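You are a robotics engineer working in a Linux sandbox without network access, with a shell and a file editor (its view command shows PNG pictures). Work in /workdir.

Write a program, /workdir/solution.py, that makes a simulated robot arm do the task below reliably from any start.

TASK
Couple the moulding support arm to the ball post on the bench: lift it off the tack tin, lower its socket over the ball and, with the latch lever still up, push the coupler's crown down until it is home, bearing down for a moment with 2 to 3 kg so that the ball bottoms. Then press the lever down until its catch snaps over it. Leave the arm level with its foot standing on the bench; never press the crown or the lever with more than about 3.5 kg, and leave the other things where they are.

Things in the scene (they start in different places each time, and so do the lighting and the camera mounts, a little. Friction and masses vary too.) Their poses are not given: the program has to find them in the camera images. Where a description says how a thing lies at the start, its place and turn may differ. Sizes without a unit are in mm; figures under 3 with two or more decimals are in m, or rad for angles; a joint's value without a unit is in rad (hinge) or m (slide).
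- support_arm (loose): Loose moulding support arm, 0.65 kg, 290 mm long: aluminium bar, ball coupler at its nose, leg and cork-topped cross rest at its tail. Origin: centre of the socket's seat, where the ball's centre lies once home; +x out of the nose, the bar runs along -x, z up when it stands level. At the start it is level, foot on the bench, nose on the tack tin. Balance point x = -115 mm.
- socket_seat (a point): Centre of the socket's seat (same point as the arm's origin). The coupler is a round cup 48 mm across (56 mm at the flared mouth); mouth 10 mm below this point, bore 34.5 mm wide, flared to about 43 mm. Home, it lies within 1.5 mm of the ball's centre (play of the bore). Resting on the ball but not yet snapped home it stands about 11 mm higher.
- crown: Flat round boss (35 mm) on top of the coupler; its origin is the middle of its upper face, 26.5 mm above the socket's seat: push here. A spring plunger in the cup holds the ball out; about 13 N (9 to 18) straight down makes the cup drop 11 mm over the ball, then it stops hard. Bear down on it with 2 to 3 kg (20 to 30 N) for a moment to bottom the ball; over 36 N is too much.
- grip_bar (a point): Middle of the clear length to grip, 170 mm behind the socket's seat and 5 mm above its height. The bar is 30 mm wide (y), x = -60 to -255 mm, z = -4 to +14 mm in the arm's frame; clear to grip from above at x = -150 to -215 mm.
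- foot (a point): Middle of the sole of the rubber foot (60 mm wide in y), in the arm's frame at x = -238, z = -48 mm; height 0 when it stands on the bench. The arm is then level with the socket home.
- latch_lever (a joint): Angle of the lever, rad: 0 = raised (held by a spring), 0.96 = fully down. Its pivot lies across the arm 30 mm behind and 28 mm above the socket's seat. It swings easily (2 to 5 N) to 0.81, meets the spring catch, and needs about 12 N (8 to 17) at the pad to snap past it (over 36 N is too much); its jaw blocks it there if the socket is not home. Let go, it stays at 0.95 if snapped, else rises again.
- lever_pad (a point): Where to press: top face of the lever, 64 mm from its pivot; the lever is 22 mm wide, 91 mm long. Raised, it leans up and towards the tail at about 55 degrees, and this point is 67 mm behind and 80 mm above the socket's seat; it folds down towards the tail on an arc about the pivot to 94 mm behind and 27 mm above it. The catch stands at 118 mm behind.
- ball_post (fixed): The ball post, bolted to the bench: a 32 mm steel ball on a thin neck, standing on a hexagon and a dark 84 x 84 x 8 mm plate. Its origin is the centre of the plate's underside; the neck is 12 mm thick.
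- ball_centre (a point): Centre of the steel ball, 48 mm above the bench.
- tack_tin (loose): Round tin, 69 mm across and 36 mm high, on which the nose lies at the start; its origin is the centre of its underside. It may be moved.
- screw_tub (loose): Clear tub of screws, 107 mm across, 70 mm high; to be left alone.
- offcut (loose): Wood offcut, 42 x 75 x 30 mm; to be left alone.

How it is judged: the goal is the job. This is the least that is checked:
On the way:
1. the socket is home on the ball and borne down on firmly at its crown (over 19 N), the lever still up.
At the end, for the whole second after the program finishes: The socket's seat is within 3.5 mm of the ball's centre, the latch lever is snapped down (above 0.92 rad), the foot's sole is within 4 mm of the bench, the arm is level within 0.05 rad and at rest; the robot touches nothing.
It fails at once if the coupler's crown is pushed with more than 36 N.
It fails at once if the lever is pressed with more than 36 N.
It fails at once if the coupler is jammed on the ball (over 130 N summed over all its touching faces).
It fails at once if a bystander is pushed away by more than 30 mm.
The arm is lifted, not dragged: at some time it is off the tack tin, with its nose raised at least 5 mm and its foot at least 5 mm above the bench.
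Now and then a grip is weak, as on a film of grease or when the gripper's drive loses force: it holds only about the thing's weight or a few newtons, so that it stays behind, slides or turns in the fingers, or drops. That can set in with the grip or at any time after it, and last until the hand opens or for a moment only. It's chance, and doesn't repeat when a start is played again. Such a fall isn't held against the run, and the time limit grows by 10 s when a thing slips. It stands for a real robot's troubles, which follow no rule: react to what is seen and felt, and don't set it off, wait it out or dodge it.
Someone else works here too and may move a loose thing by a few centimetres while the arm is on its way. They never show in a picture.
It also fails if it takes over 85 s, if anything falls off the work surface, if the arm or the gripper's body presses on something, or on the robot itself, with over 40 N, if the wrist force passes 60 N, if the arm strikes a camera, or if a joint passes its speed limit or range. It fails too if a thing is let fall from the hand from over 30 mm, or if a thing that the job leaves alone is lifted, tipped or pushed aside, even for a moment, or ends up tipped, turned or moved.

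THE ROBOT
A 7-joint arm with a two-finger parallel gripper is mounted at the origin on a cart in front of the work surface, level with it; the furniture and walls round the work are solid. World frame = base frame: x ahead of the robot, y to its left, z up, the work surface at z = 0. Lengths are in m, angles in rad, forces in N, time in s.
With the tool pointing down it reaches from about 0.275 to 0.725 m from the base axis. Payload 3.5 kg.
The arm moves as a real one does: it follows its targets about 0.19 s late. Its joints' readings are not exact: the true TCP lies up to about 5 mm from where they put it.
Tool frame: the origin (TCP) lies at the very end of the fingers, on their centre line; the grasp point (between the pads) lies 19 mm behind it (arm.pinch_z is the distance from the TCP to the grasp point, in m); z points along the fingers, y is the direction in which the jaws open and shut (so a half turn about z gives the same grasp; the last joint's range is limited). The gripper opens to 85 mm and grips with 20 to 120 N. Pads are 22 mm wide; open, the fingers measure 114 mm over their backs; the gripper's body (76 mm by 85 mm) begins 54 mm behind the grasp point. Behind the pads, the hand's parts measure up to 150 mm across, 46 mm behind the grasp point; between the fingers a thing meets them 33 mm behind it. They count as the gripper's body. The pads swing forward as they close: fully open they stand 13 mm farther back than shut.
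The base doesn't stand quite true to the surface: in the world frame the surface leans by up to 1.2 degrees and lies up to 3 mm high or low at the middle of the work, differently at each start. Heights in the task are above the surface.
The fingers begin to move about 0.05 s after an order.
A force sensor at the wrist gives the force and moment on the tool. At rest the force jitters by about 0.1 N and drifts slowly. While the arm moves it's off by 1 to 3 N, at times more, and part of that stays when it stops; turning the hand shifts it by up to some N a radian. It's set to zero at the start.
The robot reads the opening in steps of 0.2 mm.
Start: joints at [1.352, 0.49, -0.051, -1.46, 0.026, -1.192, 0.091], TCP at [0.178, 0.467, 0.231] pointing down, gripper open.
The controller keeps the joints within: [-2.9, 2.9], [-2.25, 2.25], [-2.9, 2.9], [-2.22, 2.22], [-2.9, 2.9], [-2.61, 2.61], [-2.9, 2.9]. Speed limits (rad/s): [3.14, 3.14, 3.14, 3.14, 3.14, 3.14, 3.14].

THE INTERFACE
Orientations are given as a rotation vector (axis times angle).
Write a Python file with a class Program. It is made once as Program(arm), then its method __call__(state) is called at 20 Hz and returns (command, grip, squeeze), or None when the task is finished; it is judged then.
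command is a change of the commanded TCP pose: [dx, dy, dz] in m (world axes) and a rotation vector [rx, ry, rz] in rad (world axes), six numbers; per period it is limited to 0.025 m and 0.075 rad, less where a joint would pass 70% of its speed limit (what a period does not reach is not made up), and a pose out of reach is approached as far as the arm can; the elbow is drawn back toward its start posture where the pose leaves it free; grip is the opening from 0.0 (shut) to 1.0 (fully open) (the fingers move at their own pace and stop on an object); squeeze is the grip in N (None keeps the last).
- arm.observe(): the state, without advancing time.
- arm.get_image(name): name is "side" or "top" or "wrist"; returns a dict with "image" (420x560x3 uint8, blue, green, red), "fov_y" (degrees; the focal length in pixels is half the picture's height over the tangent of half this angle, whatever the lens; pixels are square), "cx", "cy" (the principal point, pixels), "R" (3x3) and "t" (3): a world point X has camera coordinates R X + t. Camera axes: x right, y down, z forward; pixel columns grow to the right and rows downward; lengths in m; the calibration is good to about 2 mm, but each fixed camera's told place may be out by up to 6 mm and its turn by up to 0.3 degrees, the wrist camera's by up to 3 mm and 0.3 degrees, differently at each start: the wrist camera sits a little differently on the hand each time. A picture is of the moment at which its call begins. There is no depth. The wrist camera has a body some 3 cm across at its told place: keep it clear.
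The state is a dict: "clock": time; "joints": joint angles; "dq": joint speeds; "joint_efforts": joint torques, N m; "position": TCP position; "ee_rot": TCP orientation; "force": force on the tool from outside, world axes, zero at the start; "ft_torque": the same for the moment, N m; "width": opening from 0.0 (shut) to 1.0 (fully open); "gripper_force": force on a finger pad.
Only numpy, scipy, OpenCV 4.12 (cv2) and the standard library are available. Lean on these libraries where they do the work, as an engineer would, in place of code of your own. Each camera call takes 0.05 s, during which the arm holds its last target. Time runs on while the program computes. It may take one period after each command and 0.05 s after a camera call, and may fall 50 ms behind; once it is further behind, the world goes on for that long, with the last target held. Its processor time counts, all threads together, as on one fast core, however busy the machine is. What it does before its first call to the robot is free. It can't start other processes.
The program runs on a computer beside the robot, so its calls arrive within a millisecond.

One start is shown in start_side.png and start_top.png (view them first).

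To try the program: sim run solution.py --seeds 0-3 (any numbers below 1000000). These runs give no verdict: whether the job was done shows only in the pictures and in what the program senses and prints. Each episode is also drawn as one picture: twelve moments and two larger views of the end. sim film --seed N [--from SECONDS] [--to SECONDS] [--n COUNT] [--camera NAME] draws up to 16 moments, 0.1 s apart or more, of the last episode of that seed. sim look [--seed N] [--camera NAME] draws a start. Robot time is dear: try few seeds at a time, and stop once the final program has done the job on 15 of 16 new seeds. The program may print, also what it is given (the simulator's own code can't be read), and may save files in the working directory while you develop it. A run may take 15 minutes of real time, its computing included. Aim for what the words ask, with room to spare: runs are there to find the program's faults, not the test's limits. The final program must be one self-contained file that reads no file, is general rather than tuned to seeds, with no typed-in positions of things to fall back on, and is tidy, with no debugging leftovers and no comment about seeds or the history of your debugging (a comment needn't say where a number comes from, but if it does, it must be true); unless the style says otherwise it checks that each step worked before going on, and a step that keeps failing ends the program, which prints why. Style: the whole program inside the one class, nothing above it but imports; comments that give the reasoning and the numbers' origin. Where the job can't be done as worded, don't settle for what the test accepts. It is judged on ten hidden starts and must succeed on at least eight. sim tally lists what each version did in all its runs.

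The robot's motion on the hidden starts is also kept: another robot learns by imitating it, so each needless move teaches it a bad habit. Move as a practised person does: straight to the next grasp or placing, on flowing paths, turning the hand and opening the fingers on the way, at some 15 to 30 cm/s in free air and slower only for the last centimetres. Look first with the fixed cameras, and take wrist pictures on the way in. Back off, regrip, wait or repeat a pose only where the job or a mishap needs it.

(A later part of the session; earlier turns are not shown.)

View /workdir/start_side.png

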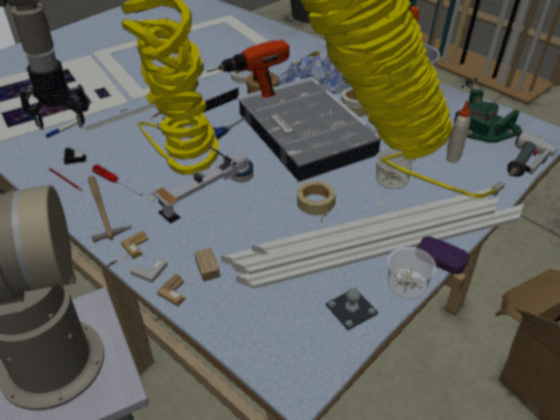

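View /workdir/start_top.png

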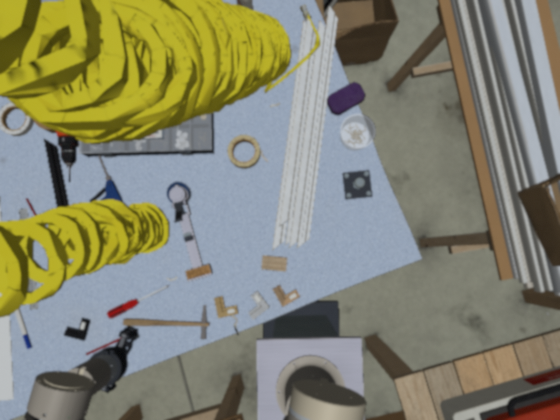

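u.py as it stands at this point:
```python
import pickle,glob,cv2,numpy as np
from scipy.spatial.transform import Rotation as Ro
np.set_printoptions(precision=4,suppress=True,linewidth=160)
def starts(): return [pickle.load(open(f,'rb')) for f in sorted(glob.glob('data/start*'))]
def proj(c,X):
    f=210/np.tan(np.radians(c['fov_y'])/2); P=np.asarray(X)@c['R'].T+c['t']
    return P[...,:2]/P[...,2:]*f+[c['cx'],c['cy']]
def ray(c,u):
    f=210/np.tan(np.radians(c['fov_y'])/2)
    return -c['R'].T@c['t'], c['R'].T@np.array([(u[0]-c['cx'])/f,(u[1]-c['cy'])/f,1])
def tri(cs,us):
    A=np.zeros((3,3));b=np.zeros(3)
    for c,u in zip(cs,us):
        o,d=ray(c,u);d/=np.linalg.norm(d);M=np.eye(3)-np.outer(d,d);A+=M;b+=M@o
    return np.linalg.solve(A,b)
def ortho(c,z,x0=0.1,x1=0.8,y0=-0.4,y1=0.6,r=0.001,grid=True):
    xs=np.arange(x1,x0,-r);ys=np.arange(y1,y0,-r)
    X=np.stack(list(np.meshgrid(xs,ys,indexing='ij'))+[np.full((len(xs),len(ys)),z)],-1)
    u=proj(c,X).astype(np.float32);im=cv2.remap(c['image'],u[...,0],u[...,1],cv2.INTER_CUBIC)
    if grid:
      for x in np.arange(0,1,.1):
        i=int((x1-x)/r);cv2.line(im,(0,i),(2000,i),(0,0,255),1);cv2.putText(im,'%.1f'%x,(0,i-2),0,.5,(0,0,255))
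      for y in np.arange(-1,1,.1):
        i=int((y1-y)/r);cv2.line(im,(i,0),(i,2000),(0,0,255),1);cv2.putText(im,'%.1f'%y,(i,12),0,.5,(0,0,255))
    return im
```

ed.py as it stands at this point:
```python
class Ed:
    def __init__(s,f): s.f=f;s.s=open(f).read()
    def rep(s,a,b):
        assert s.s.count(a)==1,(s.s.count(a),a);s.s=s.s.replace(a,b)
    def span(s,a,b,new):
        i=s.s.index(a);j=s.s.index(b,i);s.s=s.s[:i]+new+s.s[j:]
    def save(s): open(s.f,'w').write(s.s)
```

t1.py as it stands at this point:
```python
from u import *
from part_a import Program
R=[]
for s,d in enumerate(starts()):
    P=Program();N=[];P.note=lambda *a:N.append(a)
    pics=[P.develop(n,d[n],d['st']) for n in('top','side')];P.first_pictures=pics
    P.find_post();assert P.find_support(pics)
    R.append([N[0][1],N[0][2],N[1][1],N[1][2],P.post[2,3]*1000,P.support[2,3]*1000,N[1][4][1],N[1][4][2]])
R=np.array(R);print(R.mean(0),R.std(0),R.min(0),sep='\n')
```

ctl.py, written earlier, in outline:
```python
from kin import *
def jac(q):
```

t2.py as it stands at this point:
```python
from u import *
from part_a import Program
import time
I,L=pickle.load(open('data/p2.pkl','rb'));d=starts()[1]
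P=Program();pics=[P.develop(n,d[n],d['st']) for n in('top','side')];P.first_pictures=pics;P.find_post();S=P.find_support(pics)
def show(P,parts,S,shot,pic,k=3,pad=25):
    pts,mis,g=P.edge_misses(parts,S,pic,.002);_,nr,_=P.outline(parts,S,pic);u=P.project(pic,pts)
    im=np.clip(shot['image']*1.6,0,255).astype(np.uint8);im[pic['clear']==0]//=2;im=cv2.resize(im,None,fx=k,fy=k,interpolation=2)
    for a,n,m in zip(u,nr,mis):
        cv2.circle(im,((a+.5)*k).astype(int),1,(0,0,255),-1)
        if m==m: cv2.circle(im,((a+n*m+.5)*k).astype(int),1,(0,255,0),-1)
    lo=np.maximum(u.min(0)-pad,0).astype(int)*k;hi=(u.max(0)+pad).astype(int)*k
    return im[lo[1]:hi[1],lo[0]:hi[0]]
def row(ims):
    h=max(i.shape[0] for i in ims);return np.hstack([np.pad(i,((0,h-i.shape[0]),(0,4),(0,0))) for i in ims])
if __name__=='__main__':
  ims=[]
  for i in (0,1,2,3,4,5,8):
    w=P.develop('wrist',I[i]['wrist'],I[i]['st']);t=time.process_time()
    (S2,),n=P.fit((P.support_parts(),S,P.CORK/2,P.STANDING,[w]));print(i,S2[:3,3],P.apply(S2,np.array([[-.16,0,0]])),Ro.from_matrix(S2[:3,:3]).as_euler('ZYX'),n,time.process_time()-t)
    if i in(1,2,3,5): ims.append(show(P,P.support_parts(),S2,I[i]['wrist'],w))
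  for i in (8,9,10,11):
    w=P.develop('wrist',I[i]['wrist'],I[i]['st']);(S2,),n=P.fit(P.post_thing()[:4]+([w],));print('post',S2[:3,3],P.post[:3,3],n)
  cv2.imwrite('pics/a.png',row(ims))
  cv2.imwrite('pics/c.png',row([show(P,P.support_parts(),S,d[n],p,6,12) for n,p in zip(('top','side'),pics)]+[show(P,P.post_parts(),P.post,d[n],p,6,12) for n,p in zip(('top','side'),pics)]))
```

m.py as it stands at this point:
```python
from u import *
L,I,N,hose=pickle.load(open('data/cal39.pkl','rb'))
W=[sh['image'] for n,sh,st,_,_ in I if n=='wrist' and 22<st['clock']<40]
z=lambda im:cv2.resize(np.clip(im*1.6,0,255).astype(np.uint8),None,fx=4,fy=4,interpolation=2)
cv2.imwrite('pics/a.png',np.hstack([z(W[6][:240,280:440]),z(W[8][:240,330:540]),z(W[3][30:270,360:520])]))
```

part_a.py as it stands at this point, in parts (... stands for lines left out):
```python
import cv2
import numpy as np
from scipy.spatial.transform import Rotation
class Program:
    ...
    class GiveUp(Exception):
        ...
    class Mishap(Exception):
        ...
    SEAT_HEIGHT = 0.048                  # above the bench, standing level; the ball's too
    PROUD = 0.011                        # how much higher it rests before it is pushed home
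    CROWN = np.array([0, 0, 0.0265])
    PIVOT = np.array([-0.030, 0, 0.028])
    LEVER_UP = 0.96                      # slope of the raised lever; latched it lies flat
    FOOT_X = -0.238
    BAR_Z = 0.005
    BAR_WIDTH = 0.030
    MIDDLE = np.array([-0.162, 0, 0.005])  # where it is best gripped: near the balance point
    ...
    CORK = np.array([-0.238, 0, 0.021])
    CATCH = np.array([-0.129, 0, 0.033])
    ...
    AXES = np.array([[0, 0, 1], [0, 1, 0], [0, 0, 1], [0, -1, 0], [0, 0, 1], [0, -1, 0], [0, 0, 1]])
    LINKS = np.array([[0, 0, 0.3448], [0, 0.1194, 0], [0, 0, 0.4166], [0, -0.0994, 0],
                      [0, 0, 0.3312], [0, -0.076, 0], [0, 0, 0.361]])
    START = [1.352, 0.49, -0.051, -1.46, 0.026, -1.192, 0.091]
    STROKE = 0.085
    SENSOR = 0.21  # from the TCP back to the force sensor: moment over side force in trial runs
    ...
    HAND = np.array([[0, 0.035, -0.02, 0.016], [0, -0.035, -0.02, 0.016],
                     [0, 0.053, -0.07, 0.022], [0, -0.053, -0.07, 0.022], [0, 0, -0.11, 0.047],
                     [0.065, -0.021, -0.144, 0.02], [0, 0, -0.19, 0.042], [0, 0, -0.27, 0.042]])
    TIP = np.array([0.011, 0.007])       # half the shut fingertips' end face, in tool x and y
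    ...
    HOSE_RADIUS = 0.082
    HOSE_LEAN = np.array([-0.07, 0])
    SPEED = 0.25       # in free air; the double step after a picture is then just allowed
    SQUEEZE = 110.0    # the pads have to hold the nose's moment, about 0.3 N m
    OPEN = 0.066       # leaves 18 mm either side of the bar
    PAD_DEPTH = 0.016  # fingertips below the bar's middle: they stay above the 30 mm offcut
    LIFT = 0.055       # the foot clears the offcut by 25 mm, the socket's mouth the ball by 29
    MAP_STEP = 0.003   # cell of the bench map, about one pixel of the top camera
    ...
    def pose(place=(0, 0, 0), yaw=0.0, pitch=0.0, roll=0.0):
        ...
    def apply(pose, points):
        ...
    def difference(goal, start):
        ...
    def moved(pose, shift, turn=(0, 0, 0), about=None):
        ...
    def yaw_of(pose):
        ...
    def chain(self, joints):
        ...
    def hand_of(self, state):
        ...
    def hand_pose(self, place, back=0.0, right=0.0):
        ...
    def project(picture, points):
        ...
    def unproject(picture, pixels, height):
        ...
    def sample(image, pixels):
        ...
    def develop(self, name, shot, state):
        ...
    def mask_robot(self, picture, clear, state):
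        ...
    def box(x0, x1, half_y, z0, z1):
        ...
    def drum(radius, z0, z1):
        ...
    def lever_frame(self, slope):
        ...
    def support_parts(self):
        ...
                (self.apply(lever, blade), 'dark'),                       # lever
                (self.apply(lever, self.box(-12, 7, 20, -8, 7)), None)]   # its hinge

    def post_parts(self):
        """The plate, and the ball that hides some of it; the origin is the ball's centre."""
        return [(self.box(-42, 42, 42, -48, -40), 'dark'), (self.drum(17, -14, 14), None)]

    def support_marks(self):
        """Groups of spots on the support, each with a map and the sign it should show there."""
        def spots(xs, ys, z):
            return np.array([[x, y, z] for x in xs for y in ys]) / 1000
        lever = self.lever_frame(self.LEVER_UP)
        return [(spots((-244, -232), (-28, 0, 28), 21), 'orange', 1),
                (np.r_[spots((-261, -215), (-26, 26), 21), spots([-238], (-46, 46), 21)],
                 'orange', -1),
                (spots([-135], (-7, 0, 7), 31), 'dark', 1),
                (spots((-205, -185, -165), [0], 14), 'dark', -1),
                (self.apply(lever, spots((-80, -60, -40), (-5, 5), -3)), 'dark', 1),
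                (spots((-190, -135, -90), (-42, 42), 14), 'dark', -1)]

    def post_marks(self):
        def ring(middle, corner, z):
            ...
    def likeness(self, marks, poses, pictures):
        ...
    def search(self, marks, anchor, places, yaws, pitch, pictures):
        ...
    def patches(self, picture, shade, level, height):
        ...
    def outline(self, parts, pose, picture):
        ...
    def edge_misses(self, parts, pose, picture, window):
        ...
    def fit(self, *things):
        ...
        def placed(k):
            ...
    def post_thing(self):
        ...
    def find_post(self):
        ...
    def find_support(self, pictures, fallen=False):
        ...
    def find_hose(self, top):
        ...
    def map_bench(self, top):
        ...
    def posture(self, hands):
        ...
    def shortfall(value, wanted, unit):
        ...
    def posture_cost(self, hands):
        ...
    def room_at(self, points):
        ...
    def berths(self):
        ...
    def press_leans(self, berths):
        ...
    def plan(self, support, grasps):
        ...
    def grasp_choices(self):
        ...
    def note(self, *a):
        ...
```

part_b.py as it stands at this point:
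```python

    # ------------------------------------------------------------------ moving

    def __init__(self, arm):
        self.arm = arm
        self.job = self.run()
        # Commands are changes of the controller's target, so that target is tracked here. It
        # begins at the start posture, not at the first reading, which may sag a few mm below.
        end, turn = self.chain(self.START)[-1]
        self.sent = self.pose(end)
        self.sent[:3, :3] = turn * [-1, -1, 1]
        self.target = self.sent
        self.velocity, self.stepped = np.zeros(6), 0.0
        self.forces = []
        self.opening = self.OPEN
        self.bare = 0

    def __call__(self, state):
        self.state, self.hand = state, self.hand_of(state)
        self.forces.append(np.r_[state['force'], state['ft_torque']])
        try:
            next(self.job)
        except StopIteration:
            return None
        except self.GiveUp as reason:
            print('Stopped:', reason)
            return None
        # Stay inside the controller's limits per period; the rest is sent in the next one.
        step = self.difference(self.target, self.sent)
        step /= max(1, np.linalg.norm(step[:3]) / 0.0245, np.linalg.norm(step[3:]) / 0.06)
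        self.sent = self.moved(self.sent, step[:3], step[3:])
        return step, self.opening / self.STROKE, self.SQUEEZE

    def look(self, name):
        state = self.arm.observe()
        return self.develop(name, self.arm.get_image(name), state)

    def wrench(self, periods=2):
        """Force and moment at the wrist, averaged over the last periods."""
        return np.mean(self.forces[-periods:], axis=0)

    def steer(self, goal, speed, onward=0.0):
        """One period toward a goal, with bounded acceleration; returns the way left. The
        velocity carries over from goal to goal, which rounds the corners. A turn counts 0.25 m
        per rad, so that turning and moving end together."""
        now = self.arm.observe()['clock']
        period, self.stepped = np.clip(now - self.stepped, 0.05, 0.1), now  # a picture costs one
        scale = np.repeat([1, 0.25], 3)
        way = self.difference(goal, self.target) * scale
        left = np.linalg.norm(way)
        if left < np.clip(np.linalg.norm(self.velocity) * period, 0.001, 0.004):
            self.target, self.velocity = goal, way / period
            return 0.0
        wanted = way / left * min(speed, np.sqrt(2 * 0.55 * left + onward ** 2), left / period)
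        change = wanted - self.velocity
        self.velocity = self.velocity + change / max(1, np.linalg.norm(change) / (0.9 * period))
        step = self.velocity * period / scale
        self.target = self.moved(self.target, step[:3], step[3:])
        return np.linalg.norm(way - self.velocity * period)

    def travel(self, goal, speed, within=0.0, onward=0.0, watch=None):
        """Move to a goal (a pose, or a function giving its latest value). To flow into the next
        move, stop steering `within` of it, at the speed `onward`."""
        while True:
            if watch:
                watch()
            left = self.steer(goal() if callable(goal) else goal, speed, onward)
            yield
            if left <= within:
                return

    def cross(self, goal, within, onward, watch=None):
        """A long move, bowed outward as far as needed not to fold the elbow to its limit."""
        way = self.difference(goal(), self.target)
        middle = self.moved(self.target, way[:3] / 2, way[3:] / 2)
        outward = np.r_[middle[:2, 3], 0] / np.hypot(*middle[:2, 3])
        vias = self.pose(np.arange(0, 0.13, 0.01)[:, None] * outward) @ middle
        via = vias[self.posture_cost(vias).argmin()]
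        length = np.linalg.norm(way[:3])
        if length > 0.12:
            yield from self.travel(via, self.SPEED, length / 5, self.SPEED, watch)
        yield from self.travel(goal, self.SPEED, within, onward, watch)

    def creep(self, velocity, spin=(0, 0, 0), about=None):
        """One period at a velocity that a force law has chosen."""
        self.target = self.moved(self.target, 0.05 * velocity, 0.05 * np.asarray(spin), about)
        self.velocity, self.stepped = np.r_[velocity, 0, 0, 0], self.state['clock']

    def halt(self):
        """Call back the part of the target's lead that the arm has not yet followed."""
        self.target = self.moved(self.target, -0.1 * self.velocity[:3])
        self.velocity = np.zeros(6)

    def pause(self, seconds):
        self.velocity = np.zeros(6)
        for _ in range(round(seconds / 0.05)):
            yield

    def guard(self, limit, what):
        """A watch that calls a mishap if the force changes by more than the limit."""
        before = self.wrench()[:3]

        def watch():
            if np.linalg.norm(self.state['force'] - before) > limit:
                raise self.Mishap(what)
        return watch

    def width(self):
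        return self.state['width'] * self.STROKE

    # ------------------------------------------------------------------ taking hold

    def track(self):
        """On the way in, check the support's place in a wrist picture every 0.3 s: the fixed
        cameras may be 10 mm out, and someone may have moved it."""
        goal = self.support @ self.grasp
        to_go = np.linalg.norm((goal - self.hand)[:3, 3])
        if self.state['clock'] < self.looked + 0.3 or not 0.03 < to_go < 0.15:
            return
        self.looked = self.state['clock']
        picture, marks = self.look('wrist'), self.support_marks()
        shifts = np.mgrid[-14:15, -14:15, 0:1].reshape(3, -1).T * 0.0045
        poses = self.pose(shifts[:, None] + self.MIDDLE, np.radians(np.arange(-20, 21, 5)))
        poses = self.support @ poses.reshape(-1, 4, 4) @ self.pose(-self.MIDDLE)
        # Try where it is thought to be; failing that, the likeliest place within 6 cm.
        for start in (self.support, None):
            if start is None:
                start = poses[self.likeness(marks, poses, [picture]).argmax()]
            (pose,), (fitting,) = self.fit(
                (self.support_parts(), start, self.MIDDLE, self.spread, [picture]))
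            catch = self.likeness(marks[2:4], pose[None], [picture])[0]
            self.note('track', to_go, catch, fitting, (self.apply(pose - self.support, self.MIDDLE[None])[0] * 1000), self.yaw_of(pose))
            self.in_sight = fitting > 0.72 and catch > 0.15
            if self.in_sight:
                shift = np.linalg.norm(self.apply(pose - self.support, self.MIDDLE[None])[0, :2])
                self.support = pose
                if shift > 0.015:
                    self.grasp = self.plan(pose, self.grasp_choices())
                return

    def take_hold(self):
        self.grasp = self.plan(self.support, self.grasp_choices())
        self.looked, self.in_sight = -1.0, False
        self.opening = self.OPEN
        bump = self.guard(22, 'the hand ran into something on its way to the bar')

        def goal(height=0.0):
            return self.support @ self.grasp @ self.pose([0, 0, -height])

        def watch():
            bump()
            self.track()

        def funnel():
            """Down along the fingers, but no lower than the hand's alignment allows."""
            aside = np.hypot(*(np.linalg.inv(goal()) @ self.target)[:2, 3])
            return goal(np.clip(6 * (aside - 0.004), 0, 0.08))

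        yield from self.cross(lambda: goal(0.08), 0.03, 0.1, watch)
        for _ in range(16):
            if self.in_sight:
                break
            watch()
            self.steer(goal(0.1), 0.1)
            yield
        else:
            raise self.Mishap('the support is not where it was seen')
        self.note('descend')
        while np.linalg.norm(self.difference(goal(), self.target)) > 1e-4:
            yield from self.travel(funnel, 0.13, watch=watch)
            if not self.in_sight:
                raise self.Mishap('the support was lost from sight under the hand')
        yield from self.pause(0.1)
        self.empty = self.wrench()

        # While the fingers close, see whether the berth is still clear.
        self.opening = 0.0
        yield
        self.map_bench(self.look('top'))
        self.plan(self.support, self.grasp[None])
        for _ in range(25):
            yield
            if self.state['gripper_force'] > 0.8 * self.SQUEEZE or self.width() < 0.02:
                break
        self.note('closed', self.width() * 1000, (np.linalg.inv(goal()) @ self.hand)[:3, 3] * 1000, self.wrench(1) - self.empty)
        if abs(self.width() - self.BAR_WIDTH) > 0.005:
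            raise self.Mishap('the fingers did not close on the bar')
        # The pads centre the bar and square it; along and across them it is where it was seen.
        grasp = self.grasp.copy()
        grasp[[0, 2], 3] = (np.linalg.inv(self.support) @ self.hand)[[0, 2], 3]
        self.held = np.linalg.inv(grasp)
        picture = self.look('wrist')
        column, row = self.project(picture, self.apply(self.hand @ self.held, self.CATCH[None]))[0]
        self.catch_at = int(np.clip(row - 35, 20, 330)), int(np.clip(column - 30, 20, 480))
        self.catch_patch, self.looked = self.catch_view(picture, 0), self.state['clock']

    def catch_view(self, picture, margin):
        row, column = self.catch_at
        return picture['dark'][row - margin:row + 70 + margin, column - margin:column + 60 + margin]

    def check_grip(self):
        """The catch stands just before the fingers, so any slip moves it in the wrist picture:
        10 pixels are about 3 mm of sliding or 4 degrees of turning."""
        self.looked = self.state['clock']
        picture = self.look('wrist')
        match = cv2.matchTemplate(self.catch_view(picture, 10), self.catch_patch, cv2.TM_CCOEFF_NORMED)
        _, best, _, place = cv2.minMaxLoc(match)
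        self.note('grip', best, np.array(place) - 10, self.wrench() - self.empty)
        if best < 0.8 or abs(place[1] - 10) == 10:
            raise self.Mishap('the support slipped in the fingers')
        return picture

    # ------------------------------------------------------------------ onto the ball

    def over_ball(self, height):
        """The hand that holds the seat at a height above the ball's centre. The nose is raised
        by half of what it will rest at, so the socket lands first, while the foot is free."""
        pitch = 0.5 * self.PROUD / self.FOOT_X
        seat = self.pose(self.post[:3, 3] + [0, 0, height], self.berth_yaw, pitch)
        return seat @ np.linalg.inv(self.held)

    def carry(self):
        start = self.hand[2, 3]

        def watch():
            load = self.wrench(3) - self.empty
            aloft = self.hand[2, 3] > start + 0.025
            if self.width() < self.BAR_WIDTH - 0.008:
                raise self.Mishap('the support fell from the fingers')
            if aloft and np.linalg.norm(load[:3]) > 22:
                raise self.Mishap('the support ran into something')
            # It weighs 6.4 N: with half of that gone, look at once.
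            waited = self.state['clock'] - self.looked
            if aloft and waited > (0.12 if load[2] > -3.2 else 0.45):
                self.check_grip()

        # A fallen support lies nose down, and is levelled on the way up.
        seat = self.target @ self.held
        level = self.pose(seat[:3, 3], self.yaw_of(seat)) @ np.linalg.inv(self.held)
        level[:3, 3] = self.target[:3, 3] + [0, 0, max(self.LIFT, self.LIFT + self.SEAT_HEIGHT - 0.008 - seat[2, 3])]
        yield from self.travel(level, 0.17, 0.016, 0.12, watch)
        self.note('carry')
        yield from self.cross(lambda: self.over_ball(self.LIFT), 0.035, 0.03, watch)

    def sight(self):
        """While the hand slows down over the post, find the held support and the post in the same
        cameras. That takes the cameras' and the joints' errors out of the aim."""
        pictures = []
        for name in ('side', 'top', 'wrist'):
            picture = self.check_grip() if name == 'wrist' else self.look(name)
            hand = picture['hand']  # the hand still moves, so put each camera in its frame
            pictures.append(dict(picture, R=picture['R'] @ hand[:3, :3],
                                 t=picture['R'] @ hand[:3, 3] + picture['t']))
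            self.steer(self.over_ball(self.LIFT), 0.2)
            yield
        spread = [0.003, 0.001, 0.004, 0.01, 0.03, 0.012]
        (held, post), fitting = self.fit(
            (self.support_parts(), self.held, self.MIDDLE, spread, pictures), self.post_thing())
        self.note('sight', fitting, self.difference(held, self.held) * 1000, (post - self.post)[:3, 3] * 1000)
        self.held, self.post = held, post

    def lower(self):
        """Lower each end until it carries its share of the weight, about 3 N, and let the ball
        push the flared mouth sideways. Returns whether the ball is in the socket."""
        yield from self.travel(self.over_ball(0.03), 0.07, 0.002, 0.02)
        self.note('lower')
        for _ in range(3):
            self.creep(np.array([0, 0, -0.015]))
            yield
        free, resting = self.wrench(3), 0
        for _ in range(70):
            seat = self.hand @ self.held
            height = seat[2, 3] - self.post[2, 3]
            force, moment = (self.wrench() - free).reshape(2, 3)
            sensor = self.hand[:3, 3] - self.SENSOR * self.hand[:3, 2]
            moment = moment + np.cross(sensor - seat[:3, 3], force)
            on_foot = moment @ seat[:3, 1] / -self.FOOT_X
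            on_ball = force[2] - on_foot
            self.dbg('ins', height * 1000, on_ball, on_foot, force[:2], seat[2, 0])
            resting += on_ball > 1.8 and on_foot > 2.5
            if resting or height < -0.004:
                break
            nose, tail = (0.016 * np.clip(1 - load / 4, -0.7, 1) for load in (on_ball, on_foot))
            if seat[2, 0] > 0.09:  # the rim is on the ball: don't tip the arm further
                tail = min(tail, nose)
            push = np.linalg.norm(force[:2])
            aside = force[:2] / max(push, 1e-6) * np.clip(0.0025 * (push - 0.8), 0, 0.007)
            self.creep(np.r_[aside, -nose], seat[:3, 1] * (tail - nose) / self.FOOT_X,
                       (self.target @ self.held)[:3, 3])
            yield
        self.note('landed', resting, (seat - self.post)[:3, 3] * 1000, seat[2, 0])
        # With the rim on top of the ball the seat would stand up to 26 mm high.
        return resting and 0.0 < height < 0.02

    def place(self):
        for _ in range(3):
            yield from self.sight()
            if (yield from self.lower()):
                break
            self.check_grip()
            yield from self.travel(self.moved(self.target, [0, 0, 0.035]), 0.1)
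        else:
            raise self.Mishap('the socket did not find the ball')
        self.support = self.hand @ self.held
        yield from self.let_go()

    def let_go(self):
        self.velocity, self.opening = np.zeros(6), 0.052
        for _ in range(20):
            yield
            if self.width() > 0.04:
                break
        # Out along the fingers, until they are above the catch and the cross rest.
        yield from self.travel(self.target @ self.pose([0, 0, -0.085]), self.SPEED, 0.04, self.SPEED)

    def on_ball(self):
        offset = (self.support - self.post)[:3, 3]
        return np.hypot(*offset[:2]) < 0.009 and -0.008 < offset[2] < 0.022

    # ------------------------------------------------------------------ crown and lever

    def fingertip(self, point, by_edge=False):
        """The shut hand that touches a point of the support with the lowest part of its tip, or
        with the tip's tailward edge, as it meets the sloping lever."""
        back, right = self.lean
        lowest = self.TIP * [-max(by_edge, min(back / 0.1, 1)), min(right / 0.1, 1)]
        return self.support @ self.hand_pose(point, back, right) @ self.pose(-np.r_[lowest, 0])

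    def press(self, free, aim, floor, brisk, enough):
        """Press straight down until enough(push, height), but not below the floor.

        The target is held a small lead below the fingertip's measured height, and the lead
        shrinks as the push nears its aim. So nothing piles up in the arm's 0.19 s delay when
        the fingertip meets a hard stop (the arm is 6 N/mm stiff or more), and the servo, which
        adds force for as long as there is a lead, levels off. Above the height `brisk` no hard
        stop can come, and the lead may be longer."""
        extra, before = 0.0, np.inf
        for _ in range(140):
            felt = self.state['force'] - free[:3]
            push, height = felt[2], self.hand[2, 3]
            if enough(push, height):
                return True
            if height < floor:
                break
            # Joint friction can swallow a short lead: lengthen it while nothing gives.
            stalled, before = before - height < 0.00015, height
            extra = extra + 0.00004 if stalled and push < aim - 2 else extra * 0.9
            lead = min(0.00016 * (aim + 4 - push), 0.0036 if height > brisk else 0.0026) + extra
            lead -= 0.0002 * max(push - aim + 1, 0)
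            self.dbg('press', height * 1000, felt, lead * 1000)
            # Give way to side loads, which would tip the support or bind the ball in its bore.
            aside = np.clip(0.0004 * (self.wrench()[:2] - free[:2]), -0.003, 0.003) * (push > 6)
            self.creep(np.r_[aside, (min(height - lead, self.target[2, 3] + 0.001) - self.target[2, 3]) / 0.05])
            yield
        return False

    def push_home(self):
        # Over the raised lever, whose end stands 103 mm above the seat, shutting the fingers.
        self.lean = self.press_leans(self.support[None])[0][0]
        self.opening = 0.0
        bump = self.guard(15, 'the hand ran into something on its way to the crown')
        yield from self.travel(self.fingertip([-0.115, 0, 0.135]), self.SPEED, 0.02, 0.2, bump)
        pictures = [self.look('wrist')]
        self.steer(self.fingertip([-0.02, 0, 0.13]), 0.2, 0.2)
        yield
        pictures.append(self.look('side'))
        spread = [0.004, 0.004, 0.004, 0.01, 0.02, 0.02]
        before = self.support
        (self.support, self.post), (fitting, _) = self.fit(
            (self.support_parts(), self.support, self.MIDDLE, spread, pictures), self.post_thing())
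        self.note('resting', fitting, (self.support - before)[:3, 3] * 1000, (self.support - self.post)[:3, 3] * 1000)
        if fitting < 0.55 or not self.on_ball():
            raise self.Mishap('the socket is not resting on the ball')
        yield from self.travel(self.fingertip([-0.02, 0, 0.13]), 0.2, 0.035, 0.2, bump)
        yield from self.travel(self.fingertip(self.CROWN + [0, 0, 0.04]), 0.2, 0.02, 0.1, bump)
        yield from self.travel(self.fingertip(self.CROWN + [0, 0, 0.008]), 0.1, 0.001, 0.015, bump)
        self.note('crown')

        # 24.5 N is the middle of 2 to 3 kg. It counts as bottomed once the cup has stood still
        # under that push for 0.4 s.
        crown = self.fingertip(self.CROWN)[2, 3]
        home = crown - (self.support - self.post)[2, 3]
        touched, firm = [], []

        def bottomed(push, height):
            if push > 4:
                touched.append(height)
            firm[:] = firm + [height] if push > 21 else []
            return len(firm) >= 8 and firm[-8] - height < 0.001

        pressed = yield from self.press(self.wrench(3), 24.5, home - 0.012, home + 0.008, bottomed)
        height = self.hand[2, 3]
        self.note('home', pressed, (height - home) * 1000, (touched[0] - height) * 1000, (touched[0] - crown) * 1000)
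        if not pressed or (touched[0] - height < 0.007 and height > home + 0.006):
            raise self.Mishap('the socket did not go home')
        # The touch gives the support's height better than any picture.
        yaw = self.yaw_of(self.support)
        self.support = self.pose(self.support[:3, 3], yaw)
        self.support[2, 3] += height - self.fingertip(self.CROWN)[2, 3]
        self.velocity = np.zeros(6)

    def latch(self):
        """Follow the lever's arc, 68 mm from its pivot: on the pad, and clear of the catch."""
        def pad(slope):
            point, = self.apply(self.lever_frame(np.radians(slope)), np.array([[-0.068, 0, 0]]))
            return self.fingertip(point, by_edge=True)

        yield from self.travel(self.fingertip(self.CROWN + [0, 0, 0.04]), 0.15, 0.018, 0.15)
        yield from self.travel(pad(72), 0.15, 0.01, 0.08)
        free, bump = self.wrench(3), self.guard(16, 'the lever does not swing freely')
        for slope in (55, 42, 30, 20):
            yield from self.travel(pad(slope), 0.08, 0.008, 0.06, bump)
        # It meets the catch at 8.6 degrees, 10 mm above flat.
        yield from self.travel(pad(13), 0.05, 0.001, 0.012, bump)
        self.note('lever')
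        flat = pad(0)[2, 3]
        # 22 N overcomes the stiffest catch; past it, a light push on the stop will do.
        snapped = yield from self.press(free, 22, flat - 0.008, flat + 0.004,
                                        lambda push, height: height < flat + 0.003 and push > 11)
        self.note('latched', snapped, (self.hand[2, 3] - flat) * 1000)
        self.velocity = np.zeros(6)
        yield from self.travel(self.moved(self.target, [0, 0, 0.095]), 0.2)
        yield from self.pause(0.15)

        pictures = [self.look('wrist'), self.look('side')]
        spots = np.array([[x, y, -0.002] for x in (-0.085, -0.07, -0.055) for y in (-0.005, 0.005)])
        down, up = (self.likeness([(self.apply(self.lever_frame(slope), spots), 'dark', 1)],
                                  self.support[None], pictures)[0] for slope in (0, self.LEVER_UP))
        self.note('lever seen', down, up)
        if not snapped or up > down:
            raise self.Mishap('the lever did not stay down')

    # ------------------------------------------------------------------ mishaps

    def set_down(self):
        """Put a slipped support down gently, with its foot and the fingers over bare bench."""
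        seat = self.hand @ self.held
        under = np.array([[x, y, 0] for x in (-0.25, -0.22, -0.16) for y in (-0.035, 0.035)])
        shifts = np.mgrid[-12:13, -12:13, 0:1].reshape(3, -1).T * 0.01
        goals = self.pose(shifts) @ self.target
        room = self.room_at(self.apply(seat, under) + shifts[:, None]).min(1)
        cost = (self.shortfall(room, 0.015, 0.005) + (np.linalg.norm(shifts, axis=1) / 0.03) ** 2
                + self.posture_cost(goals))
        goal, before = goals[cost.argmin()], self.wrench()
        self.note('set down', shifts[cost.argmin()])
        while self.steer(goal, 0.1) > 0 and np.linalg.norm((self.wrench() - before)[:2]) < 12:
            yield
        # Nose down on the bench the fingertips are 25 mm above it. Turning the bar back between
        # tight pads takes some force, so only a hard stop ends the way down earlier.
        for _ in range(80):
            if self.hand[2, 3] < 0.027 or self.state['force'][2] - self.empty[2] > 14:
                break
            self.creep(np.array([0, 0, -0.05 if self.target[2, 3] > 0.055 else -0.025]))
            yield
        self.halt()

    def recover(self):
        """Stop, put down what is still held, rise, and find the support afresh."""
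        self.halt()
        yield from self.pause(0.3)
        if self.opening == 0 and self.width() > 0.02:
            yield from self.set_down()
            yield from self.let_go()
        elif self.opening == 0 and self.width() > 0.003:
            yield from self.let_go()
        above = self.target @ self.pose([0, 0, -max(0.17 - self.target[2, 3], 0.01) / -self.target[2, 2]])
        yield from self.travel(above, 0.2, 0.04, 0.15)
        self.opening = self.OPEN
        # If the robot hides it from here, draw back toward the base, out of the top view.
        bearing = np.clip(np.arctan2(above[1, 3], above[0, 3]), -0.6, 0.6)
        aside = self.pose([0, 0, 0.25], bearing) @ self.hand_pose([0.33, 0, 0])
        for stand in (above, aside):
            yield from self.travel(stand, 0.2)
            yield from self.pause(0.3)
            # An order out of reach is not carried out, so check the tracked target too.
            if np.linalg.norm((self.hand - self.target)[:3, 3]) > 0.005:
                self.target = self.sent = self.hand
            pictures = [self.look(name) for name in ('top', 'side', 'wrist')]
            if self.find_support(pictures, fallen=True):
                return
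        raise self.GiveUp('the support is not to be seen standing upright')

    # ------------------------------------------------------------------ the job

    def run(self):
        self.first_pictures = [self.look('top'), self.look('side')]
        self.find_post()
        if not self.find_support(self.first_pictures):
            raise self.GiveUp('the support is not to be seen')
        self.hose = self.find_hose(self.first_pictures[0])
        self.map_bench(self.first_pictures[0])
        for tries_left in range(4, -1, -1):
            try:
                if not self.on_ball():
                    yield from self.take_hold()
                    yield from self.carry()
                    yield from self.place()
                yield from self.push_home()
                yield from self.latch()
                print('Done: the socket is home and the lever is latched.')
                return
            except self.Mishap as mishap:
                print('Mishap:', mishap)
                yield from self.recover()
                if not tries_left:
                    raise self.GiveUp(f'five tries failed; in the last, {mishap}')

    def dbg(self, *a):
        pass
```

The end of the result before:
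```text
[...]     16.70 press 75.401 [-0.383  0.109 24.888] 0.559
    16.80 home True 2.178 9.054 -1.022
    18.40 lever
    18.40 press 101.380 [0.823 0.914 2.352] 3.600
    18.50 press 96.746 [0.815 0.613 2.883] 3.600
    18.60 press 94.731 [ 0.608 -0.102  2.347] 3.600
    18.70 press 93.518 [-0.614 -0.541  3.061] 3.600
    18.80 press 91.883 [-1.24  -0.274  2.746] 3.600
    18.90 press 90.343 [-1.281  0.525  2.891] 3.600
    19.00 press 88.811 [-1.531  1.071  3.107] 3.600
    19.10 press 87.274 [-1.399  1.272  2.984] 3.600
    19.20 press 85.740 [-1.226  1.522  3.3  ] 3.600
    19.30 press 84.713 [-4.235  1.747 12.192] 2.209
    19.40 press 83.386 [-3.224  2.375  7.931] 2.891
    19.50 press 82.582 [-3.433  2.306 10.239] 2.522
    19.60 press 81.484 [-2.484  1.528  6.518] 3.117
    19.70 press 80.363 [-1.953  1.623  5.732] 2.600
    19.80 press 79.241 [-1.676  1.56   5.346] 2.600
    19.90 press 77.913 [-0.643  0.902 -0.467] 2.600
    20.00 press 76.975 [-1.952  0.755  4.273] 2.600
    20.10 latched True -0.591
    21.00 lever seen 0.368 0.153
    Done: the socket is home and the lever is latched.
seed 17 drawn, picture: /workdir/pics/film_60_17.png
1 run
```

```bash
cd /workdir; cat > m.py <<'E'
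from u import *
from part_a import Program
src=open('t2.py').read();exec(src[src.index('def show'):src.index('if __name__')])
L,I,N,hose=pickle.load(open('data/run17.pkl','rb'))
P=Program();ims=[];S=I[2][3]
for n,sh,st,S0,held in I[2:4]:
    w=P.develop(n,sh,st)
    ims.append(show(P,P.support_parts(),S,sh,w,2,30))
    (S1,),f=P.fit((P.support_parts(),S,P.MIDDLE,[.01,.01,.005,.01,.01,.08],[w]));print(f,P.yaw_of(S1))
    ims.append(show(P,P.support_parts(),S1,sh,w,2,30))
cv2.imwrite('pics/a.png',row(ims))
E
python3 m.py
```

View /workdir/pics/a.png

```text
[0.6076] -0.14416206555216401
[0.7444] -0.174213733246807
```

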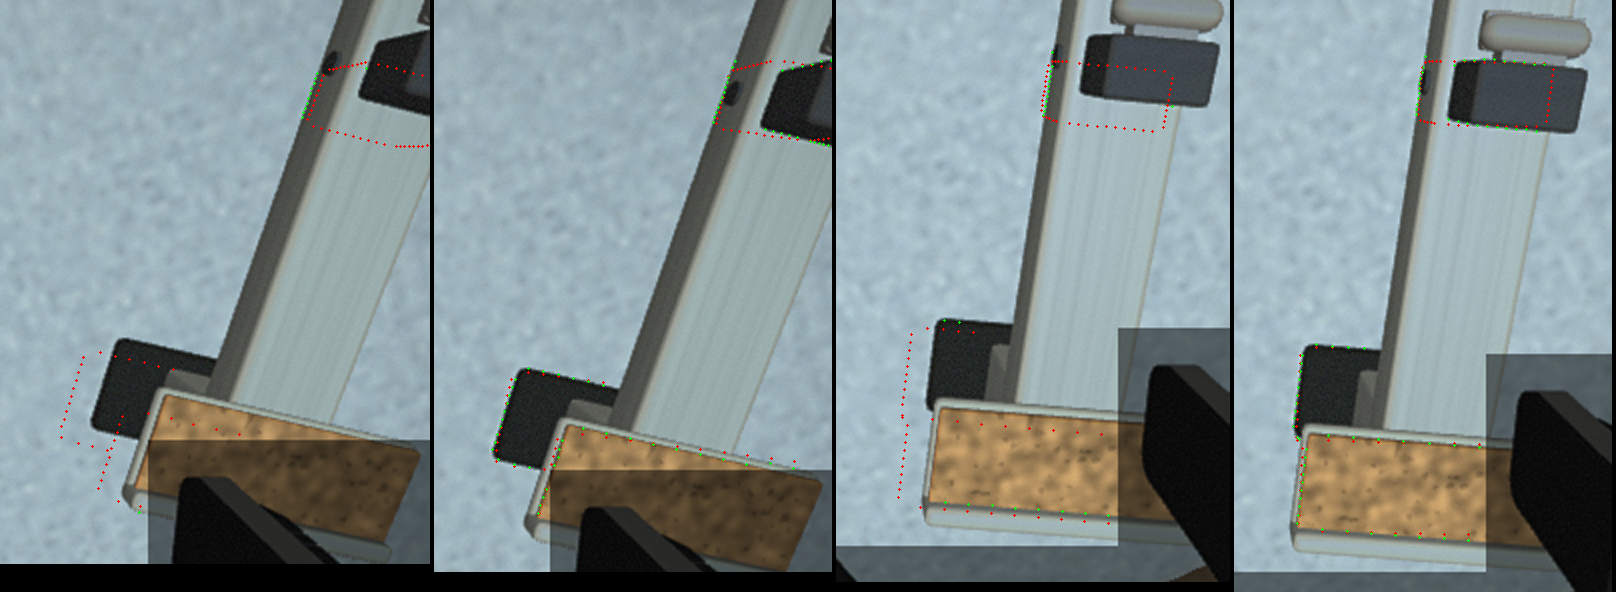

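```bash
cd /workdir; python3 - <<'E'
from ed import Ed
a=Ed('part_a.py')
a.span('        """The plate, and the ball','    def support_marks','''        """The plate, and the bolts and ball that hide some of it. Origin: the ball's centre."""
        bolts = [(self.drum(6, -40, -35) + [x, y, 0], None) for x in (-0.031, 0.031)
                 for y in (-0.031, 0.031)]
        return [(self.box(-42, 42, 42, -48, -40), 'dark'), *bolts, (self.drum(17, -14, 14), None)]

''')
a.save()
b=Ed('part_b.py')
b.span("        shifts = np.mgrid[-14:15","    def take_hold",'''
        def guesses():
            """Where it is thought to be; then the likeliest places within 6 cm and 20 degrees.
            The turn is held firm, or the bar's shaded side can pass for the catch's edge."""
            yield self.support
            shifts = np.mgrid[-14:15, -14:15, 0:1].reshape(3, -1).T * 0.0045
            poses = self.pose(shifts + self.MIDDLE, np.radians(np.arange(-20, 21, 4))[:, None])
            poses = self.support @ poses @ self.pose(-self.MIDDLE)
            scores = np.array([self.likeness(marks, turned, [picture]) for turned in poses])
            for turn in np.argsort(-scores.max(1))[:3]:
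                yield poses[turn, scores[turn].argmax()]

        self.in_sight = False
        for guess in guesses():
            (pose,), (fitting,) = self.fit(
                (self.support_parts(), guess, self.MIDDLE, self.spread[:5] + [0.015], [picture]))
            catch = self.likeness(marks[2:3], pose[None], [picture])[0]
            self.note('track', to_go, catch, fitting, (self.apply(pose - self.support, self.MIDDLE[None])[0] * 1000), self.yaw_of(pose))
            if fitting > 0.85 and catch > 0.25:
                shift = np.linalg.norm(self.apply(pose - self.support, self.MIDDLE[None])[0, :2])
                self.support, self.in_sight = pose, True
                if shift > 0.015:
                    self.grasp = self.plan(pose, self.grasp_choices())
                return

''')
b.rep("not 0.03 < to_go < 0.15","not 0.03 < to_go < 0.14")
b.span("            lead = min(0.00016","            self.dbg('press'","""            lead = min(0.001 + 0.00012 * (aim - push), 0.0038 if height > brisk else 0.0025) + extra
""")
b.rep("push < aim - 2 else extra * 0.9","push < aim - 3 else extra * 0.95")
b.rep("firm[:] = firm + [height] if push > 21 else []","if push > 21:\n                firm.append(height)")
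b.rep("0.0 < height < 0.02\n","0.0 < height < 0.022\n")
b.rep("< 0.009 and -0.008 < offset[2] < 0.022","< 0.014 and -0.008 < offset[2] < 0.022")
b.rep("self.CROWN + [0, 0, 0.008]","self.CROWN + [0, 0, 0.006]")
b.rep("self.over_ball(0.03), 0.07","self.over_ball(0.029), 0.07")
b.save()
E
python3 t1.py
cat > off.py <<'E'
# offline: kinematic run of the program's path through the controller model, for hose gap / joint margins
from ctl import *
import sys
exec(open('part_a.py').read()+open('part_b.py').read())
def true_gap(P,q):
    F=fk(q);p,R,_=jac(q);H=np.eye(4);H[:3,:3]=R;H[:3,3]=p
    B=list(P.apply(H,P.HAND[:,:3]));r=list(P.HAND[:,3])
    e,Rw=F[4]
    for y in(-.11,-.05,0,.04,.072):
        for t in np.arange(12)*np.pi/6: B.append(e+Rw@[.047*np.cos(t),y,.047*np.sin(t)]);r.append(0)
    for s in(.06,.12,.2): B.append(e-F[3][1][:,2]*s);r.append(.058)
    B=np.array(B);c=np.array([.49,.493])+B[:,2:]*[-.07,0];g=np.linalg.norm(B[:,:2]-c,axis=1)-r-.082
    return g.min(),g.argmin()
class K(Program):
    def note(s,*a): pass
    def run(s):
        s.grasp=s.plan(s.support,s.grasp_choices());s.ph='appr'
        s.track=lambda:setattr(s,'in_sight',True);s.look=lambda n:s.first_pictures[0];s.catch_view=lambda *a:None;s.check_grip=lambda:None
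        yield from s.take_hold();s.ph='carry'
        yield from s.carry()
        yield from s.travel(s.over_ball(.011),.07);s.support=s.pose(s.post[:3,3]+[0,0,.011],s.berth_yaw,-.046)
        yield from s.travel(s.support@s.grasp,.03);yield from s.pause(1);s.ph='crown'
        s.fit=lambda *t:([x[1] for x in t],[1,1])
        def press(free,aim,floor,brisk,enough):
            yield from s.travel(s.moved(s.target,[0,0,-.015]),.01)
            for i in range(9): enough(25,s.hand[2,3]+.01*(i==0))
            return True
        s.press=press
        yield from s.let_go();yield from s.push_home();s.ph='lever'
        try: yield from s.latch()
        except s.Mishap: pass
def sim(d,pert=None):
    class A:
        def observe(a): return st
    P=K(A());pics=[P.develop(n,d[n],d['st']) for n in('top','side')];P.first_pictures=pics;P.find_post();P.find_support(pics);P.hose=P.find_hose(pics[0]);P.map_bench(pics[0])
    q=Q0.copy();p,R,_=jac(q);t=0;out={};qs=[q]*3;qa=q.copy();w=.066
    while True:
        pa,Ra,_=jac(qa);w=max(P.opening,.029 if getattr(P,'ph','')in('appr','carry') else 0)
        st=dict(clock=t,position=pa,ee_rot=Ro.from_matrix(Ra).as_rotvec(),force=np.zeros(3),ft_torque=np.zeros(3),width=w/.085,gripper_force=110*(w<.03),joints=qa)
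        r=P(st)
        if r is None: break
        p=p+r[0][:3];R=Ro.from_rotvec(r[0][3:]).as_matrix()@R;q2=step(q,p,R,.025,np.array([0,1,1,1,1,1,0]));v=np.abs(q2-q).max()/.05;q=q2;t+=.05
        qs.append(q);qa=qa+(qs[-3]-qa)*.4;g,k=true_gap(P,qa)
        o=out.setdefault(P.ph,[9,0,0,0]);o[2]=max(o[2],-q[3]);o[3]=max(o[3],v)
        if g<o[0]: o[:2]=g,k
    return P,out,t
if __name__=='__main__':
  from multiprocessing import Pool
  D=starts()
  def f(s):
    P,o,t=sim(D[s]);return '%2d t%.1f '%(s,t)+' | '.join('%s gap %4.0f(%2d) q4 %.2f v %.1f'%(k,min(v[0]*1000,999),v[1],v[2],v[3]) for k,v in o.items())+str(np.degrees(P.lean))+(' <<<' if min(v[0] for v in o.values())<.02 or max(v[2] for v in o.values())>2.2 else '')
  print('\n'.join(Pool(4).map(f,range(len(D)))))
E
OMP_NUM_THREADS=1 python3 off.py
```

```text
[ 0.4138  0.9805  1.3089  0.951  41.9481 42.6272 -0.0019  0.0029]
[0.0302 0.018  0.1182 0.0268 3.2633 2.4205 0.0063 0.0022]
[ 0.338   0.9322  1.0298  0.8984 36.2369 36.7813 -0.0122 -0.0015]
 0 t15.8 appr gap  108( 5) q4 1.88 v 0.6 | carry gap   29(49) q4 1.76 v 0.4 | crown gap    6(60) q4 1.63 v 0.9 | lever gap   15( 3) q4 1.17 v 0.7[ 0. 21.] <<<
 1 t13.7 appr gap   -5(60) q4 1.54 v 0.4 | carry gap   19(60) q4 1.95 v 0.5 | crown gap  304(66) q4 1.95 v 0.7 | lever gap  326(66) q4 1.76 v 0.6[0. 0.] <<<
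 2 t15.5 appr gap  113(12) q4 1.88 v 0.6 | carry gap   10(48) q4 1.72 v 0.5 | crown gap    7(60) q4 1.55 v 0.8 | lever gap   19( 3) q4 1.41 v 0.6[ 0. 21.] <<<
 3 t13.8 appr gap    6(48) q4 1.53 v 0.3 | carry gap    7(48) q4 2.01 v 0.6 | crown gap  312(64) q4 2.01 v 0.8 | lever gap  344(67) q4 1.73 v 0.6[0. 0.] <<<
 4 t15.4 appr gap  116( 5) q4 1.91 v 0.7 | carry gap   13(49) q4 1.74 v 0.6 | crown gap   -2(60) q4 1.56 v 0.8 | lever gap   31(58) q4 1.28 v 0.6[ 0. 14.] <<<
 5 t14.6 appr gap    5( 3) q4 1.63 v 0.6 | carry gap    4( 3) q4 2.30 v 1.2 | crown gap  388(66) q4 2.30 v 1.5 | lever gap  405(70) q4 1.55 v 0.6[0. 0.] <<<
 6 t15.8 appr gap  117(12) q4 1.91 v 0.7 | carry gap   34(61) q4 1.75 v 0.8 | crown gap   38(60) q4 1.64 v 0.6 | lever gap   39(60) q4 1.60 v 0.5[0. 7.]
 7 t14.2 appr gap   12(48) q4 1.54 v 0.5 | carry gap   15(48) q4 1.94 v 0.6 | crown gap  341(66) q4 1.94 v 0.7 | lever gap  391(70) q4 1.69 v 0.6[0. 0.] <<<
 8 t15.5 appr gap  119(12) q4 1.92 v 0.7 | carry gap   39(49) q4 1.79 v 0.7 | crown gap   19(60) q4 1.64 v 0.6 | lever gap   19(60) q4 1.56 v 0.5[0. 7.] <<<
 9 t15.0 appr gap   -3( 3) q4 1.69 v 0.7 | carry gap   -6( 3) q4 2.45 v 1.4 | crown gap  358(70) q4 2.70 v 15.9 | lever gap  334(70) q4 1.66 v 0.5[0. 0.] <<<
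10 t15.5 appr gap  109( 5) q4 1.83 v 0.6 | carry gap   39(61) q4 1.71 v 0.7 | crown gap   19(60) q4 1.66 v 0.6 | lever gap   24(60) q4 1.57 v 0.5[0. 0.] <<<
11 t15.0 appr gap  109( 5) q4 1.85 v 0.6 | carry gap   17(61) q4 1.70 v 0.5 | crown gap   21(60) q4 1.61 v 0.6 | lever gap   39(60) q4 1.47 v 0.6[0. 7.] <<<
12 t14.2 appr gap   21(60) q4 1.59 v 0.4 | carry gap   24(61) q4 1.86 v 0.6 | crown gap  360(66) q4 1.86 v 0.7 | lever gap  396(70) q4 1.58 v 0.6[0. 0.]
13 t14.5 appr gap  -12(36) q4 1.49 v 0.6 | carry gap  -10(36) q4 1.82 v 0.6 | crown gap  317(65) q4 1.81 v 1.1 | lever gap  382(70) q4 1.41 v 0.6[0. 0.] <<<
14 t14.4 appr gap    4( 5) q4 1.54 v 0.3 | carry gap   18(48) q4 1.80 v 0.6 | crown gap  433(70) q4 1.67 v 0.9 | lever gap  436(70) q4 1.32 v 0.6[0. 0.] <<<
15 t15.6 appr gap  109( 5) q4 1.84 v 0.6 | carry gap   41(49) q4 1.71 v 0.7 | crown gap   18(60) q4 1.64 v 0.6 | lever gap   18(60) q4 1.59 v 0.5[0. 7.] <<<
16 t14.2 appr gap   41(60) q4 1.67 v 0.4 | carry gap   44(61) q4 1.87 v 0.6 | crown gap  381(70) q4 1.87 v 0.7 | lever gap  417(70) q4 1.59 v 0.6[0. 0.]
17 t15.6 appr gap  113( 5) q4 1.86 v 0.6 | carry gap   60(61) q4 1.77 v 0.8 | crown gap   40(60) q4 1.71 v 0.6 | lever gap   45(60) q4 1.68 v 0.5[0. 0.]
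18 t14.0 appr gap   30( 5) q4 1.61 v 0.3 | carry gap   31(61) q4 1.87 v 0.6 | crown gap  358(67) q4 1.87 v 0.7 | lever gap  405(70) q4 1.63 v 0.6[0. 0.]
19 t13.9 appr gap    8(48) q4 1.52 v 0.4 | carry gap   11(48) q4 2.01 v 0.6 | crown gap  293(63) q4 2.01 v 0.8 | lever gap  327(66) q4 1.76 v 0.6[0. 0.] <<<
20 t13.9 appr gap   17(60) q4 1.59 v 0.4 | carry gap   20(61) q4 1.89 v 0.6 | crown gap  355(67) q4 1.89 v 0.8 | lever gap  378(66) q4 1.62 v 0.6[0. 0.] <<<
21 t15.9 appr gap  105( 5) q4 1.82 v 0.6 | carry gap   21( 3) q4 1.73 v 0.6 | crown gap   10( 3) q4 1.63 v 0.6 | lever gap   12( 3) q4 1.65 v 0.5[ 0. 14.] <<<
22 t14.5 appr gap   28( 5) q4 1.73 v 0.5 | carry gap   27( 5) q4 2.03 v 0.9 | crown gap  433(70) q4 1.84 v 1.4 | lever gap  434(70) q4 1.27 v 0.6[0. 0.]
23 t15.5 appr gap  107( 5) q4 1.84 v 0.6 | carry gap   62(61) q4 1.78 v 0.4 | crown gap   25( 3) q4 1.76 v 0.9 | lever gap   24( 3) q4 1.41 v 0.5[ 0. 21.]
24 t14.0 appr gap   13(61) q4 1.59 v 0.4 | carry gap   13(61) q4 1.96 v 0.6 | crown gap  358(67) q4 1.96 v 1.1 | lever gap  371(66) q4 1.58 v 0.6[0. 0.] <<<
25 t15.5 appr gap  112(12) q4 1.86 v 0.6 | carry gap   44(61) q4 1.75 v 0.6 | crown gap   35(60) q4 1.68 v 0.7 | lever gap   33(59) q4 1.49 v 0.6[ 0. 14.]
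26 t15.4 appr gap  119(12) q4 1.93 v 0.7 | carry gap   45(61) q4 1.78 v 0.6 | crown gap   51(60) q4 1.72 v 0.7 | lever gap   66(57) q4 1.45 v 0.6[ 0. 14.]
27 t13.9 appr gap   28(60) q4 1.60 v 0.4 | carry gap   32(61) q4 1.91 v 0.6 | crown gap  330(66) q4 1.91 v 0.7 | lever gap  367(66) q4 1.65 v 0.6[0. 0.]
28 t15.4 appr gap  103( 5) q4 1.82 v 0.6 | carry gap   25(49) q4 1.70 v 0.5 | crown gap   22(60) q4 1.60 v 0.6 | lever gap   24(59) q4 1.49 v 0.6[ 0. 14.]
29 t15.3 appr gap  116(12) q4 1.89 v 0.6 | carry gap   48(61) q4 1.78 v 0.7 | crown gap   17(60) q4 1.68 v 0.6 | lever gap   21(60) q4 1.58 v 0.5[0. 0.] <<<
30 t15.6 appr gap  116(12) q4 1.90 v 0.7 | carry gap   24(61) q4 1.71 v 0.5 | crown gap   25(60) q4 1.64 v 0.8 | lever gap   31(56) q4 1.28 v 0.6[ 0. 14.]
31 t13.9 appr gap    4(61) q4 1.57 v 0.4 | carry gap    4(61) q4 1.97 v 0.5 | crown gap  317(65) q4 1.97 v 0.9 | lever gap  368(66) q4 1.65 v 0.6[0. 0.] <<<
32 t14.7 appr gap   19( 3) q4 1.64 v 0.7 | carry gap   16( 3) q4 2.21 v 1.1 | crown gap  392(67) q4 2.20 v 1.5 | lever gap  414(70) q4 1.45 v 0.6[0. 0.] <<<
33 t14.1 appr gap   22(61) q4 1.57 v 0.3 | carry gap   22(61) q4 1.95 v 0.6 | crown gap  346(66) q4 1.95 v 1.0 | lever gap  386(66) q4 1.63 v 0.6[0. 0.]
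34 t15.1 appr gap  113(12) q4 1.87 v 0.6 | carry gap   69(61) q4 1.76 v 0.6 | crown gap   54(60) q4 1.76 v 0.7 | lever gap   55(60) q4 1.50 v 0.6[0. 0.]
35 t13.9 appr gap   66(61) q4 1.76 v 0.5 | carry gap   67(61) q4 1.82 v 0.6 | crown gap  398(70) q4 1.68 v 0.7 | lever gap  397(70) q4 1.43 v 0.6[0. 0.]
36 t15.4 appr gap  123(12) q4 1.98 v 0.8 | carry gap    6(61) q4 1.81 v 0.6 | crown gap    1(60) q4 1.55 v 0.8 | lever gap   44(58) q4 1.26 v 0.6[ 0. 14.] <<<
37 t14.1 appr gap   10(60) q4 1.55 v 0.3 | carry gap   12(61) q4 1.89 v 0.5 | crown gap  349(66) q4 1.89 v 0.7 | lever gap  396(70) q4 1.65 v 0.6[0. 0.] <<<
38 t15.5 appr gap  120(12) q4 1.94 v 0.7 | carry gap   -4(60) q4 1.73 v 0.6 | crown gap   -8(60) q4 1.51 v 0.8 | lever gap   45(57) q4 1.24 v 0.6[ 0. 14.] <<<
39 t14.2 appr gap   36(60) q4 1.63 v 0.4 | carry gap   41(61) q4 1.65 v 0.6 | crown gap  367(70) q4 1.58 v 0.7 | lever gap  405(70) q4 1.25 v 0.7[0. 0.]
```

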